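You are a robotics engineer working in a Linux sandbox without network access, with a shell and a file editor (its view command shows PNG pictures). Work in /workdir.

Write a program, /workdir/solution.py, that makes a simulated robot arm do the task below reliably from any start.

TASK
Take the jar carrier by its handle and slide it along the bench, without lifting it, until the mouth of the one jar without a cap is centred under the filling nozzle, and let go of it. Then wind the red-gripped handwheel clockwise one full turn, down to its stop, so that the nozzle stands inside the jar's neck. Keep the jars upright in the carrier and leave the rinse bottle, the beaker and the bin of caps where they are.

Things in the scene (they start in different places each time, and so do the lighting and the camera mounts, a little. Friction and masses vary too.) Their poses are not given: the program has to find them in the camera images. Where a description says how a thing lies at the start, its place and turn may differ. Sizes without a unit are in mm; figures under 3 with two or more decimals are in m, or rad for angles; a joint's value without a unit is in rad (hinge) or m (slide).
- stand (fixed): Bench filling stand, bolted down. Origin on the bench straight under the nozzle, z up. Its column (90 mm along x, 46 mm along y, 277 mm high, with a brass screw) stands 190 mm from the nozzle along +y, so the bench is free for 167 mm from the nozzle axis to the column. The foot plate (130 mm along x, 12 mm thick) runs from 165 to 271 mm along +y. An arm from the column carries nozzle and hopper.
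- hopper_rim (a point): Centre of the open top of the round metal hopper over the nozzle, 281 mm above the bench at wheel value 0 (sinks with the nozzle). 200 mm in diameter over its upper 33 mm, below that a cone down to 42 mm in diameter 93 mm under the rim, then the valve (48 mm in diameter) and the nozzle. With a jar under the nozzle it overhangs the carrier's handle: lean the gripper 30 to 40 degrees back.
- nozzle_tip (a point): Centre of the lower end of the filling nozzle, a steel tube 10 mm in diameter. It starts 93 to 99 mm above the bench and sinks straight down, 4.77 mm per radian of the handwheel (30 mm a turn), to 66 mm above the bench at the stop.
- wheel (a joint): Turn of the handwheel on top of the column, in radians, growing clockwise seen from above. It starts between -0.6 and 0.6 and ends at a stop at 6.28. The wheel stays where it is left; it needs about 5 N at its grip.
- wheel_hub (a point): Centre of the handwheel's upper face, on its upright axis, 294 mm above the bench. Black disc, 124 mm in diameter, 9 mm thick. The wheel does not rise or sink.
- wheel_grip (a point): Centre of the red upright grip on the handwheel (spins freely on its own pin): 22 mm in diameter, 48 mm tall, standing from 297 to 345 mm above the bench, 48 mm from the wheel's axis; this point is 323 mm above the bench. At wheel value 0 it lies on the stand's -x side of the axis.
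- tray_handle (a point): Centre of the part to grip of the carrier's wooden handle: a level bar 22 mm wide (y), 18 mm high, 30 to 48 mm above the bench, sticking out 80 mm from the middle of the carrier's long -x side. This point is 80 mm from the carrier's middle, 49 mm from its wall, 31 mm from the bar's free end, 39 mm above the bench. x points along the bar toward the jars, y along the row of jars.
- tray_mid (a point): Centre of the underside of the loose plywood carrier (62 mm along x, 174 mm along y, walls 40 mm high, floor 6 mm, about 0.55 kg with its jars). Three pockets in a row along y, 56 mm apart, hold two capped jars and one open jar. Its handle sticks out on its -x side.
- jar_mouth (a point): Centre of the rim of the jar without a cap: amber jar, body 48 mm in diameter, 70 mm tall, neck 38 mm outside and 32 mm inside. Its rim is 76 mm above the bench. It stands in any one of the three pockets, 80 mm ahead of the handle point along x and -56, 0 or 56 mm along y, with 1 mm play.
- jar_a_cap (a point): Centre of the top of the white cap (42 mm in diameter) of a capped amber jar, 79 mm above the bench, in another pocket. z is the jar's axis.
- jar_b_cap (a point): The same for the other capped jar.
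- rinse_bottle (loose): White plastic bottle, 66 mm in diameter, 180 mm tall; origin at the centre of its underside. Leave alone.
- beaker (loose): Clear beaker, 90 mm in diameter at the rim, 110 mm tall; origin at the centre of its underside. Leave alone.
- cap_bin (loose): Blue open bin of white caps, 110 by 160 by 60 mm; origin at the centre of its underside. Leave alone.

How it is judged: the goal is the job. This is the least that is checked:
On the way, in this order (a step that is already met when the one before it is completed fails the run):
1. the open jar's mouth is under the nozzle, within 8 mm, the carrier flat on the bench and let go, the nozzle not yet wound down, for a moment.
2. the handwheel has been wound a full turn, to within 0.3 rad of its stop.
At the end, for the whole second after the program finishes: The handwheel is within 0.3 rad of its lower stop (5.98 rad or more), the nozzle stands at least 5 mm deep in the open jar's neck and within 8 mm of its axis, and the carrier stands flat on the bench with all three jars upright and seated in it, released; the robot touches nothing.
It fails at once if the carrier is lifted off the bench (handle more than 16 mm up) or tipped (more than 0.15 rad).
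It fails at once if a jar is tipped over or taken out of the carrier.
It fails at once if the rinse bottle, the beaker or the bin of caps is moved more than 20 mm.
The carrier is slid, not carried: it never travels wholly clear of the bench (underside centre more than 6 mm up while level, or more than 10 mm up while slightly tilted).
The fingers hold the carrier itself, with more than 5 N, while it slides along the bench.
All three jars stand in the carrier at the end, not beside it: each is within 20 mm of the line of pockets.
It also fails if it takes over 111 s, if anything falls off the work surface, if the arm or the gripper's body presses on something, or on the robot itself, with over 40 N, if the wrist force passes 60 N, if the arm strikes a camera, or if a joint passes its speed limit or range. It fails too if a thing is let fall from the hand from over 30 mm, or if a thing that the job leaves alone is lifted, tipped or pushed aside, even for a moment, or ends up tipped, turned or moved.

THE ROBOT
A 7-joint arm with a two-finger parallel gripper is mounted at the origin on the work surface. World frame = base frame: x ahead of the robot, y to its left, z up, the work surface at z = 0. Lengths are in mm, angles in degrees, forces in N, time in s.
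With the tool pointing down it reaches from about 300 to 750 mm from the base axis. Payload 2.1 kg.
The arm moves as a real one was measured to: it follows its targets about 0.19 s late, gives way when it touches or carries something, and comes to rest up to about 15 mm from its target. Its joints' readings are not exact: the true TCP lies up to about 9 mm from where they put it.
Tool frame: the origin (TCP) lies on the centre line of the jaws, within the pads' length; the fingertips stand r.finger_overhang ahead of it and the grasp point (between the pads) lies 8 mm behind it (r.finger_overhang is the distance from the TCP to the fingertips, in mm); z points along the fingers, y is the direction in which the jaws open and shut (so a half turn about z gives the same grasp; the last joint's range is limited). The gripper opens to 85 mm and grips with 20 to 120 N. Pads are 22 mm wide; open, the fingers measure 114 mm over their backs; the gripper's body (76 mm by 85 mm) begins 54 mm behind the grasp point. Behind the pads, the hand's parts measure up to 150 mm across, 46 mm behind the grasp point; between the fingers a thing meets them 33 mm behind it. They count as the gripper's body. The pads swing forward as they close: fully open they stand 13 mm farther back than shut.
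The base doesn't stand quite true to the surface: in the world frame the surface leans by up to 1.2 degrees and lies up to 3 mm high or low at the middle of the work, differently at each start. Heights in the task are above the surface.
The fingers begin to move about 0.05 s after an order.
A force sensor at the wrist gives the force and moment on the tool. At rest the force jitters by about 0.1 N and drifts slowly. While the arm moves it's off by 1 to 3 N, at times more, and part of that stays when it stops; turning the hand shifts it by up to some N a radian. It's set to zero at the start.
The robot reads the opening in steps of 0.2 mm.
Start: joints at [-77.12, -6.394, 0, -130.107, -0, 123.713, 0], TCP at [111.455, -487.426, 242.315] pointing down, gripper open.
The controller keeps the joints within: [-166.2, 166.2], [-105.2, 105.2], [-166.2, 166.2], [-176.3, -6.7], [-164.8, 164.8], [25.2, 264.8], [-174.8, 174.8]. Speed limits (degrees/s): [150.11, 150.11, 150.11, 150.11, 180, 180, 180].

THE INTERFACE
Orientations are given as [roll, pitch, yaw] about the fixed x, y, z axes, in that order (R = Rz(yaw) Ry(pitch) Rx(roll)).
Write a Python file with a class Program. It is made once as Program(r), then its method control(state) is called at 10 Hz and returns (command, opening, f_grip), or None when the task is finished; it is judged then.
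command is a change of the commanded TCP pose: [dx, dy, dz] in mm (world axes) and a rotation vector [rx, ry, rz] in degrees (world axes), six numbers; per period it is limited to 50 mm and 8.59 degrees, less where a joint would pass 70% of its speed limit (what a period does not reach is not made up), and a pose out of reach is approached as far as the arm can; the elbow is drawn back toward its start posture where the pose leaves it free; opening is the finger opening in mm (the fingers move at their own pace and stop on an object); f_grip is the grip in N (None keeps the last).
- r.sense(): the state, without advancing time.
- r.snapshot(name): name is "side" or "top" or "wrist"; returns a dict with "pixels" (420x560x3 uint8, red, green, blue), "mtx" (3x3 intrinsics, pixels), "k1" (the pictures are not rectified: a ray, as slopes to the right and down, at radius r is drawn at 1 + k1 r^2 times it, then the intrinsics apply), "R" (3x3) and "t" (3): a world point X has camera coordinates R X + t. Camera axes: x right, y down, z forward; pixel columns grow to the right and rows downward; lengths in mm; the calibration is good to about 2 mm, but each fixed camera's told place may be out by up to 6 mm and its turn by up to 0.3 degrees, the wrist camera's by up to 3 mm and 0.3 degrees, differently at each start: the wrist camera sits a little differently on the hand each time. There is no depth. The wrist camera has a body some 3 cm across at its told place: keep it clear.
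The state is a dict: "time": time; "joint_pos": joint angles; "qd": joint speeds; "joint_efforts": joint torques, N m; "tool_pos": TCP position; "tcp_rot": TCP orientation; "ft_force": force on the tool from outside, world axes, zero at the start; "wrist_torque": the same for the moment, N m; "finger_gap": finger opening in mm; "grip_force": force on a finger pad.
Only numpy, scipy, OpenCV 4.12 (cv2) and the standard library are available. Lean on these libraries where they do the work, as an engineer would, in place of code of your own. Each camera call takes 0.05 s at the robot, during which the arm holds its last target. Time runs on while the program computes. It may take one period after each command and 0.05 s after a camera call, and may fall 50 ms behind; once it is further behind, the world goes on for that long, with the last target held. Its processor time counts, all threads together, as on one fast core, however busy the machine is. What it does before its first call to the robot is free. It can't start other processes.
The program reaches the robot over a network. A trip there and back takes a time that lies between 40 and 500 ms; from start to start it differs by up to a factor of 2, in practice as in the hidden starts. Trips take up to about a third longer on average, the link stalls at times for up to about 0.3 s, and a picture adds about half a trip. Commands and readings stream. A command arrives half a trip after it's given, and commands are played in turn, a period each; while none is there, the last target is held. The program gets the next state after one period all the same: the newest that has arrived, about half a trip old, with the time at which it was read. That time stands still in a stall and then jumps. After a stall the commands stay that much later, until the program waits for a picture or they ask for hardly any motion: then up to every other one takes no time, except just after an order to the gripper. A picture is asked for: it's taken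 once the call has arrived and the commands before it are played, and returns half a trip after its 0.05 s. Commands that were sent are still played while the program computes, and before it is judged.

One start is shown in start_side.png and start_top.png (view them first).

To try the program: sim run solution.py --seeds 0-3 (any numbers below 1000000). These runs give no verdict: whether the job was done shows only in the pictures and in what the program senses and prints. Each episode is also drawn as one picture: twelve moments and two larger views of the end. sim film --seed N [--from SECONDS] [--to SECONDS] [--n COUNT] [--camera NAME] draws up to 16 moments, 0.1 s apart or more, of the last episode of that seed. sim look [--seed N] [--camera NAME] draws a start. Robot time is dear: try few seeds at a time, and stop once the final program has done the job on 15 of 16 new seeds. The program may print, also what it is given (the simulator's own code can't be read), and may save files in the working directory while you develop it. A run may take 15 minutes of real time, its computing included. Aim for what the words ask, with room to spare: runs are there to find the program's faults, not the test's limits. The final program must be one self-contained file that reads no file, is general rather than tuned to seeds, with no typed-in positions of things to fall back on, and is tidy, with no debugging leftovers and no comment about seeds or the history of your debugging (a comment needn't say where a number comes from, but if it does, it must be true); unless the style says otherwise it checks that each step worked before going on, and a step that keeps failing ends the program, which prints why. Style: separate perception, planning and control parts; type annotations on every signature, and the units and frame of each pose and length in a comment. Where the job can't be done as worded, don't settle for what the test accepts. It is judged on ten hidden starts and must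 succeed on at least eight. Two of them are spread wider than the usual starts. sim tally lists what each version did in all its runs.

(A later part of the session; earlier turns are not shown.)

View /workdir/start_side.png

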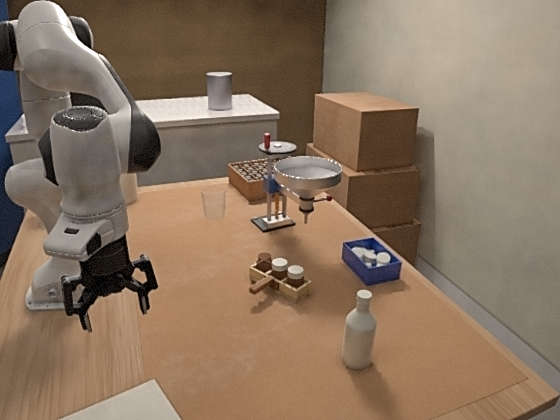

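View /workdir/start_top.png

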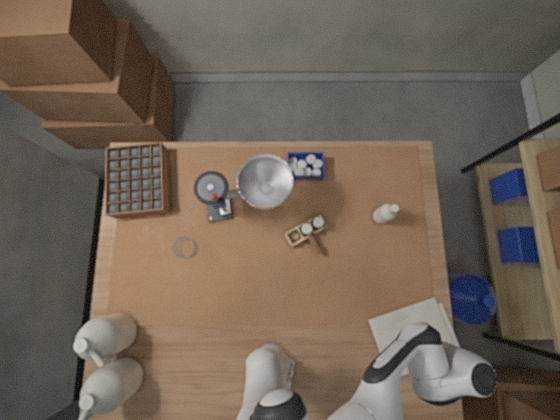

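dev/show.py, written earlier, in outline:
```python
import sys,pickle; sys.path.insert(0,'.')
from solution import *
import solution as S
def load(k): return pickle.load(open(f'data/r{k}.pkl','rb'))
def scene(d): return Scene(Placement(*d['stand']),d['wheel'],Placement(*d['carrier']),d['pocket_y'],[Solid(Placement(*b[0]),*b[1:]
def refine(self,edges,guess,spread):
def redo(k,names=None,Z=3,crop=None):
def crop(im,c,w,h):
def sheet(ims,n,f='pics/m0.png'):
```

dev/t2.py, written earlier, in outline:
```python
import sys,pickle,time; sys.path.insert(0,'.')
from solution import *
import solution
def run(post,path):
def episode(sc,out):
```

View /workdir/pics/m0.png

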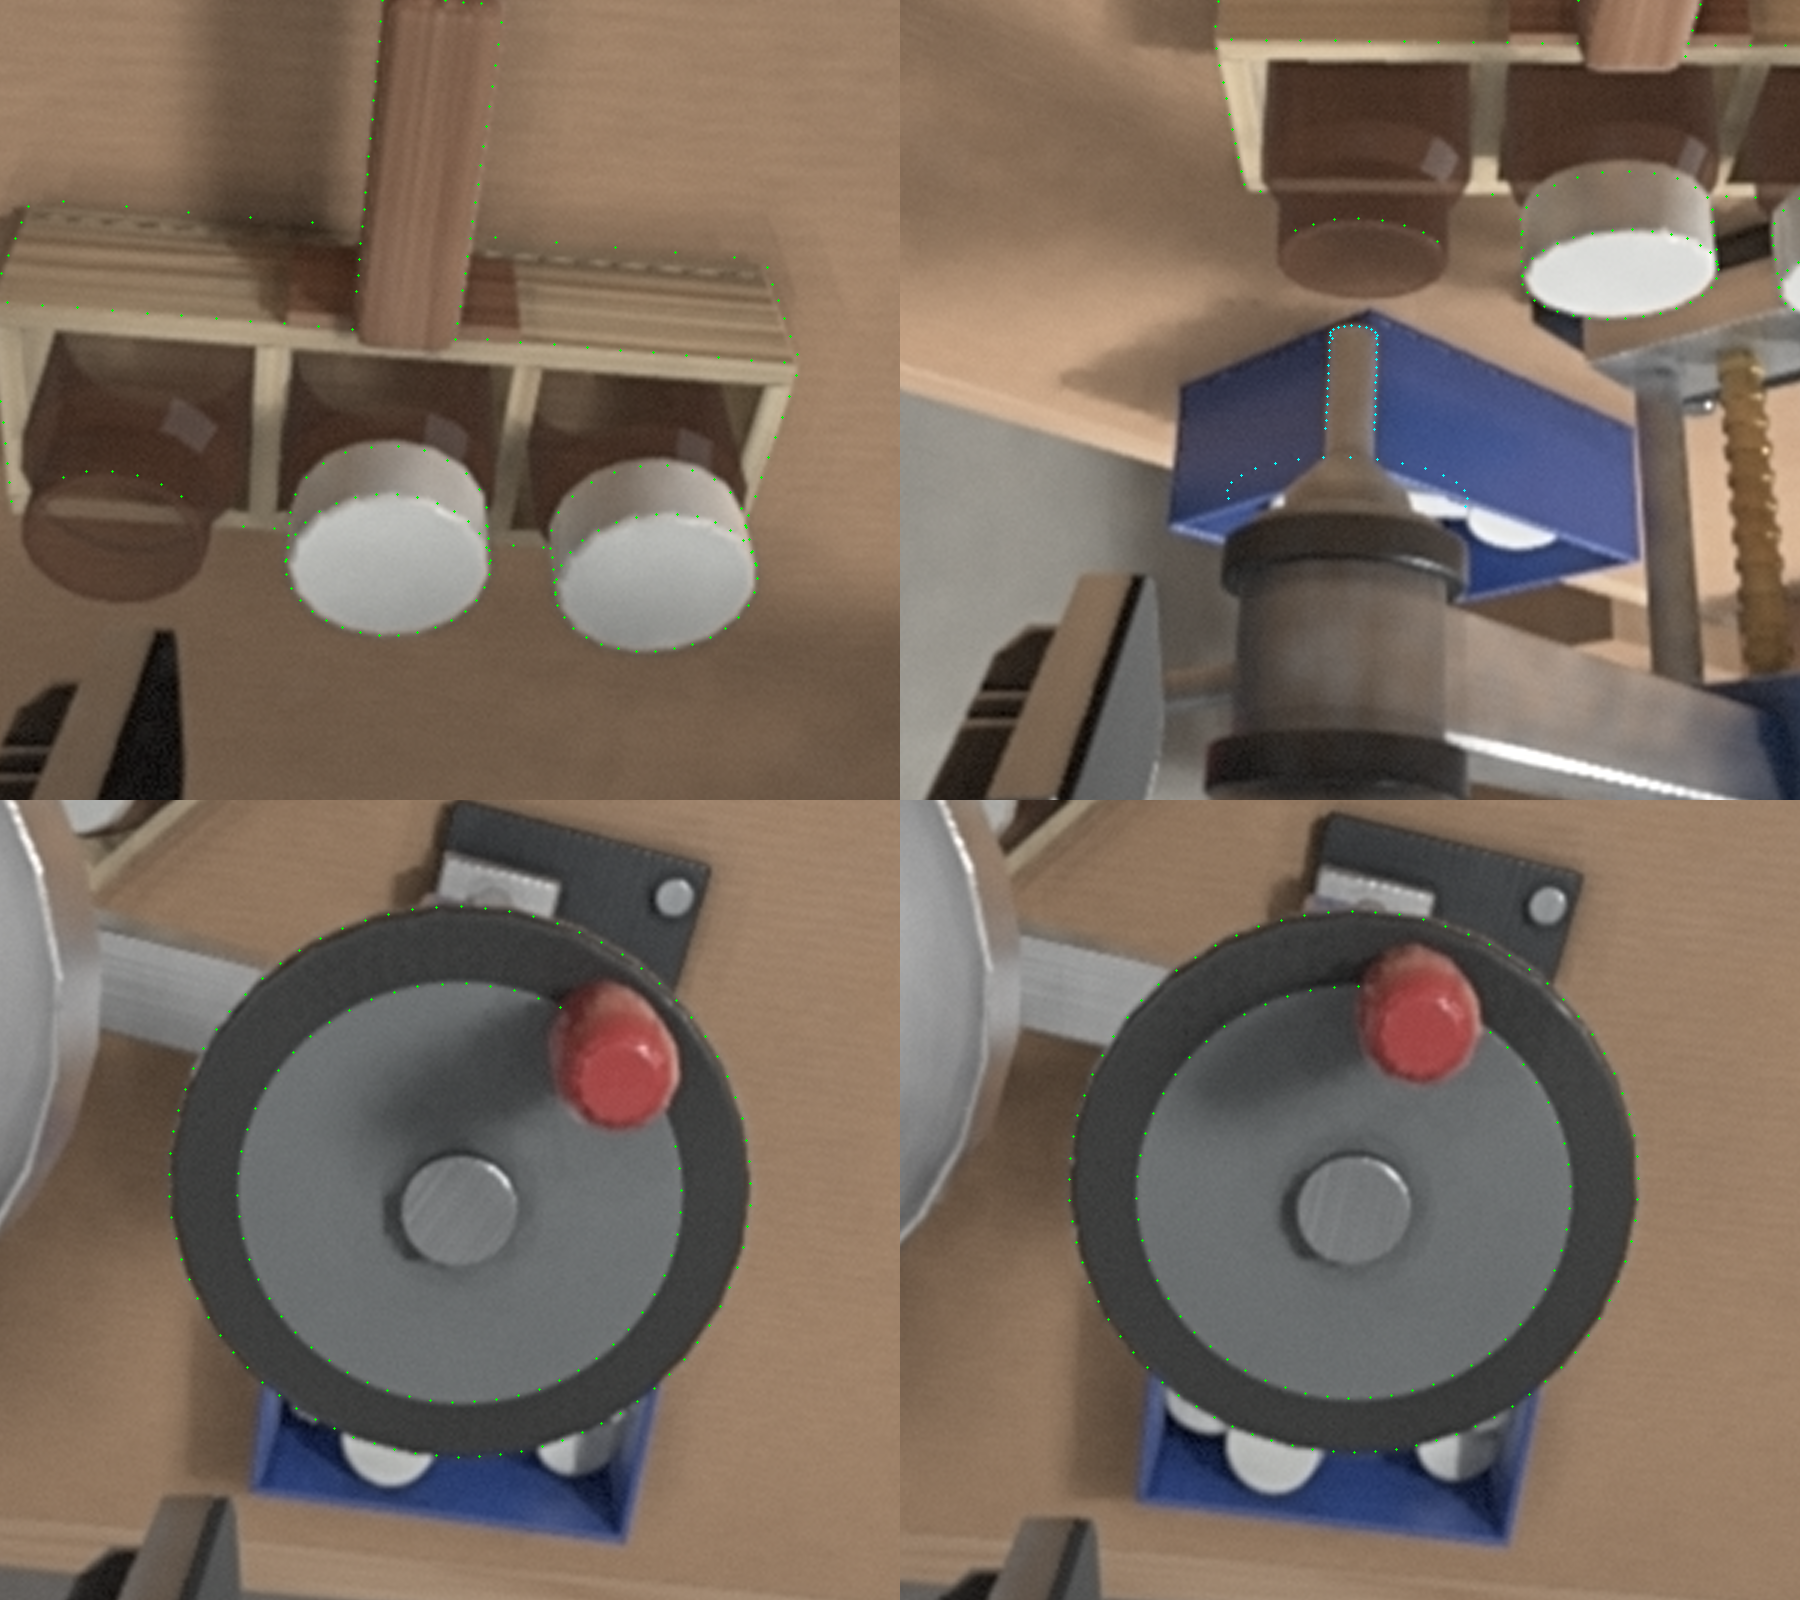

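```bash
cd /workdir; python3 - <<'E'
import sys;sys.path.insert(0,'dev')
from show import *
L=load(0);p=Picture(L['shots'][4][1]);pl=Placement(611.5,-115,0,-2.5);eye=pl.to_local(p.eye);d=eye[:2]/np.linalg.norm(eye[:2])
tip=96-4.77*.41
for r in (24,21):
  print(r,[(h,int(p.project(pl.to_world([*(r*d),tip+h]))[1])) for h in range(40,100,4)])
u=p.project(pl.to_world([*(24*d),tip+55]));print(u)
print([(v,int(p.rgb[v,int(u[0])].mean())) for v in range(280,400,1)])
E
cat > dev/t3.py <<'E'
import sys;sys.path.insert(0,'dev')
from t2 import *
import traceback
S=pickle.load(open('data/scenes.pkl','rb'))
for s in (23,54):
  try: episode(S[s],[])
  except StepFailed as e:
    tb=e.__traceback__
    while tb:
        print(tb.tb_frame.f_code.co_name); 
        if tb.tb_frame.f_code.co_name=='plan_look': L=tb.tb_frame.f_locals
        tb=tb.tb_next
    print(np.degrees(L['start'].joints),L['start'].pose[:3,3])
    for path in L['paths'][72:80]:
        q=L['start'].joints[None];Q=[]
        for P in path: q=follow_once(q,P[None]);Q.append(q[0])
        Q=np.degrees(Q);print(len(Q),Q.min(0),Q.max(0),np.abs(np.diff(Q,axis=0)).max())
E
python3 dev/t3.py
```

```text
24 [(40, 280), (44, 287), (48, 294), (52, 302), (56, 309), (60, 316), (64, 324), (68, 331), (72, 339), (76, 347), (80, 355), (84, 363), (88, 371), (92, 380), (96, 388)]
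21 [(40, 282), (44, 289), (48, 296), (52, 303), (56, 310), (60, 318), (64, 325), (68, 333), (72, 340), (76, 348), (80, 356), (84, 364), (88, 372), (92, 380), (96, 389)]
[255.01254779 307.50199145]
[(280, 107), (281, 104), (282, 101), (283, 97), (284, 94), (285, 90), (286, 88), (287, 89), (288, 94), (289, 95), (290, 93), (291, 85), (292, 70), (293, 56), (294, 49), (295, 50), (296, 50), (297, 50), (298, 50), (299, 52), (300, 53), (301, 51), (302, 51), (303, 51), (304, 51), (305, 48), (306, 42), (307, 44), (308, 56), (309, 67), (310, 71), (311, 71), (312, 72), (313, 73), (314, 77), (315, 82), (316, 86), (317, 90), (318, 92), (319, 93), (320, 95), (321, 95), (322, 94), (323, 95), (324, 95), (325, 96), (326, 97), (327, 98), (328, 99), (329, 99), (330, 100), (331, 102), (332, 103), (333, 103), (334, 103), (335, 103), (336, 103), (337, 103), (338, 103), (339, 103), (340, 103), (341, 103), (342, 103), (343, 104), (344, 104), (345, 104), (346, 104), (347, 103), (348, 100), (349, 98), (350, 98), (351, 97), (352, 95), (353, 94), (354, 92), (355, 90), (356, 87), (357, 83), (358, 80), (359, 78), (360, 78), (361, 77), (362, 77), (363, 75), (364, 67), (365, 54), (366, 45), (367, 44), (368, 44), (369, 45), (370, 45), (371, 46), (372, 46), (373, 44), (374, 43), (375, 43), (376, 43), (377, 41), (378, 38), (379, 37), (380, 39), (381, 41), (382, 40), (383, 38), (384, 39), (385, 41), (386, 44), (387, 50), (388, 56), (389, 59), (390, 65), (391, 70), (392, 74), (393, 78), (394, 81), (395, 85), (396, 88), (397, 92), (398, 96), (399, 99)]
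<module>
episode
plan_wheel_look
plan_look
cheapest
[  22.   -0.  -22. -137.  144.  180. -144.] [541. -47. 185.]
16 [  -4.  -10.  -21. -152.   -5.   78. -140.] [ 26.  31.  10. -47. 140. 185. -15.] 63.01661316580012
21 [  -9.  -11.  -21. -152.   -9.   59. -141.] [ 26.  53.  14.  -7. 140. 185. -15.] 60.839433612757055
28 [ -12.  -32.  -27. -155.   -6.   78. -143.] [ 35.  31.  13. -47. 142. 188. -15.] 38.219969080802514
25 [ -10.  -12.  -21. -151.  -13.   44. -141.] [ 26.  55.  15.  -7. 141. 184. -15.] 56.3278926381889
21 [   7.  -25.  -24. -159.   -0.   78. -140.] [ 33.  31.   0. -47. 140. 187. -12.] 76.14141034586324
22 [  -3.  -12.  -21. -150.   -3.   78. -137.] [ 24.  31.   5. -47. 137. 183. -18.] 54.74551098915938
33 [ -24.  -42.  -25. -160.   -7.   77. -141.] [ 31.  31.  17. -47. 141. 186. -14.] 45.074226210465994
33 [ -12.  -38.  -23. -159.   -5.   78. -140.] [ 28.  31.  11. -47. 139. 183. -18.] 53.57287286176113
<module>
episode
plan_wheel_look
plan_look
cheapest
[  23.    4.  -27. -133.  133.  179. -131.] [ 565. -100.  185.]
16 [   6.   -5.  -26. -146.    1.   71. -127.] [ 23.  42.  -1. -28. 129. 183. -14.] 53.384923367665564
21 [   4.   -6.  -26. -146.    0.   53. -127.] [ 23.  60.  -0.  -7. 129. 183. -14.] 52.90661468627256
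28 [ -18.  -27.  -26. -149.   -8.   69. -130.] [ 23.  44.  13. -25. 131. 185. -14.] 42.75805481859395
25 [   6.   -7.  -26. -146.    0.   25. -128.] [ 23.  52.  -0.  -7. 130. 183. -13.] 46.370258713486265
21 [  -1.  -20.  -26. -152.   -2.   74. -127.] [ 23.  38.   3. -35. 129. 184. -14.] 59.2410864327276
21 [   5.   -6.  -25. -144.    2.   63. -124.] [ 22.  50.  -3. -13. 126. 181. -20.] 43.809970860739725
35 [ -28.  -41.  -26. -156.   -8.   68. -129.] [ 23.  44.  15. -24. 131. 184. -14.] 49.26012980015542
35 [ -15.  -37.  -26. -155.   -5.   69. -128.] [ 23.  44.   9. -25. 130. 181. -18.] 38.347727794715695
```

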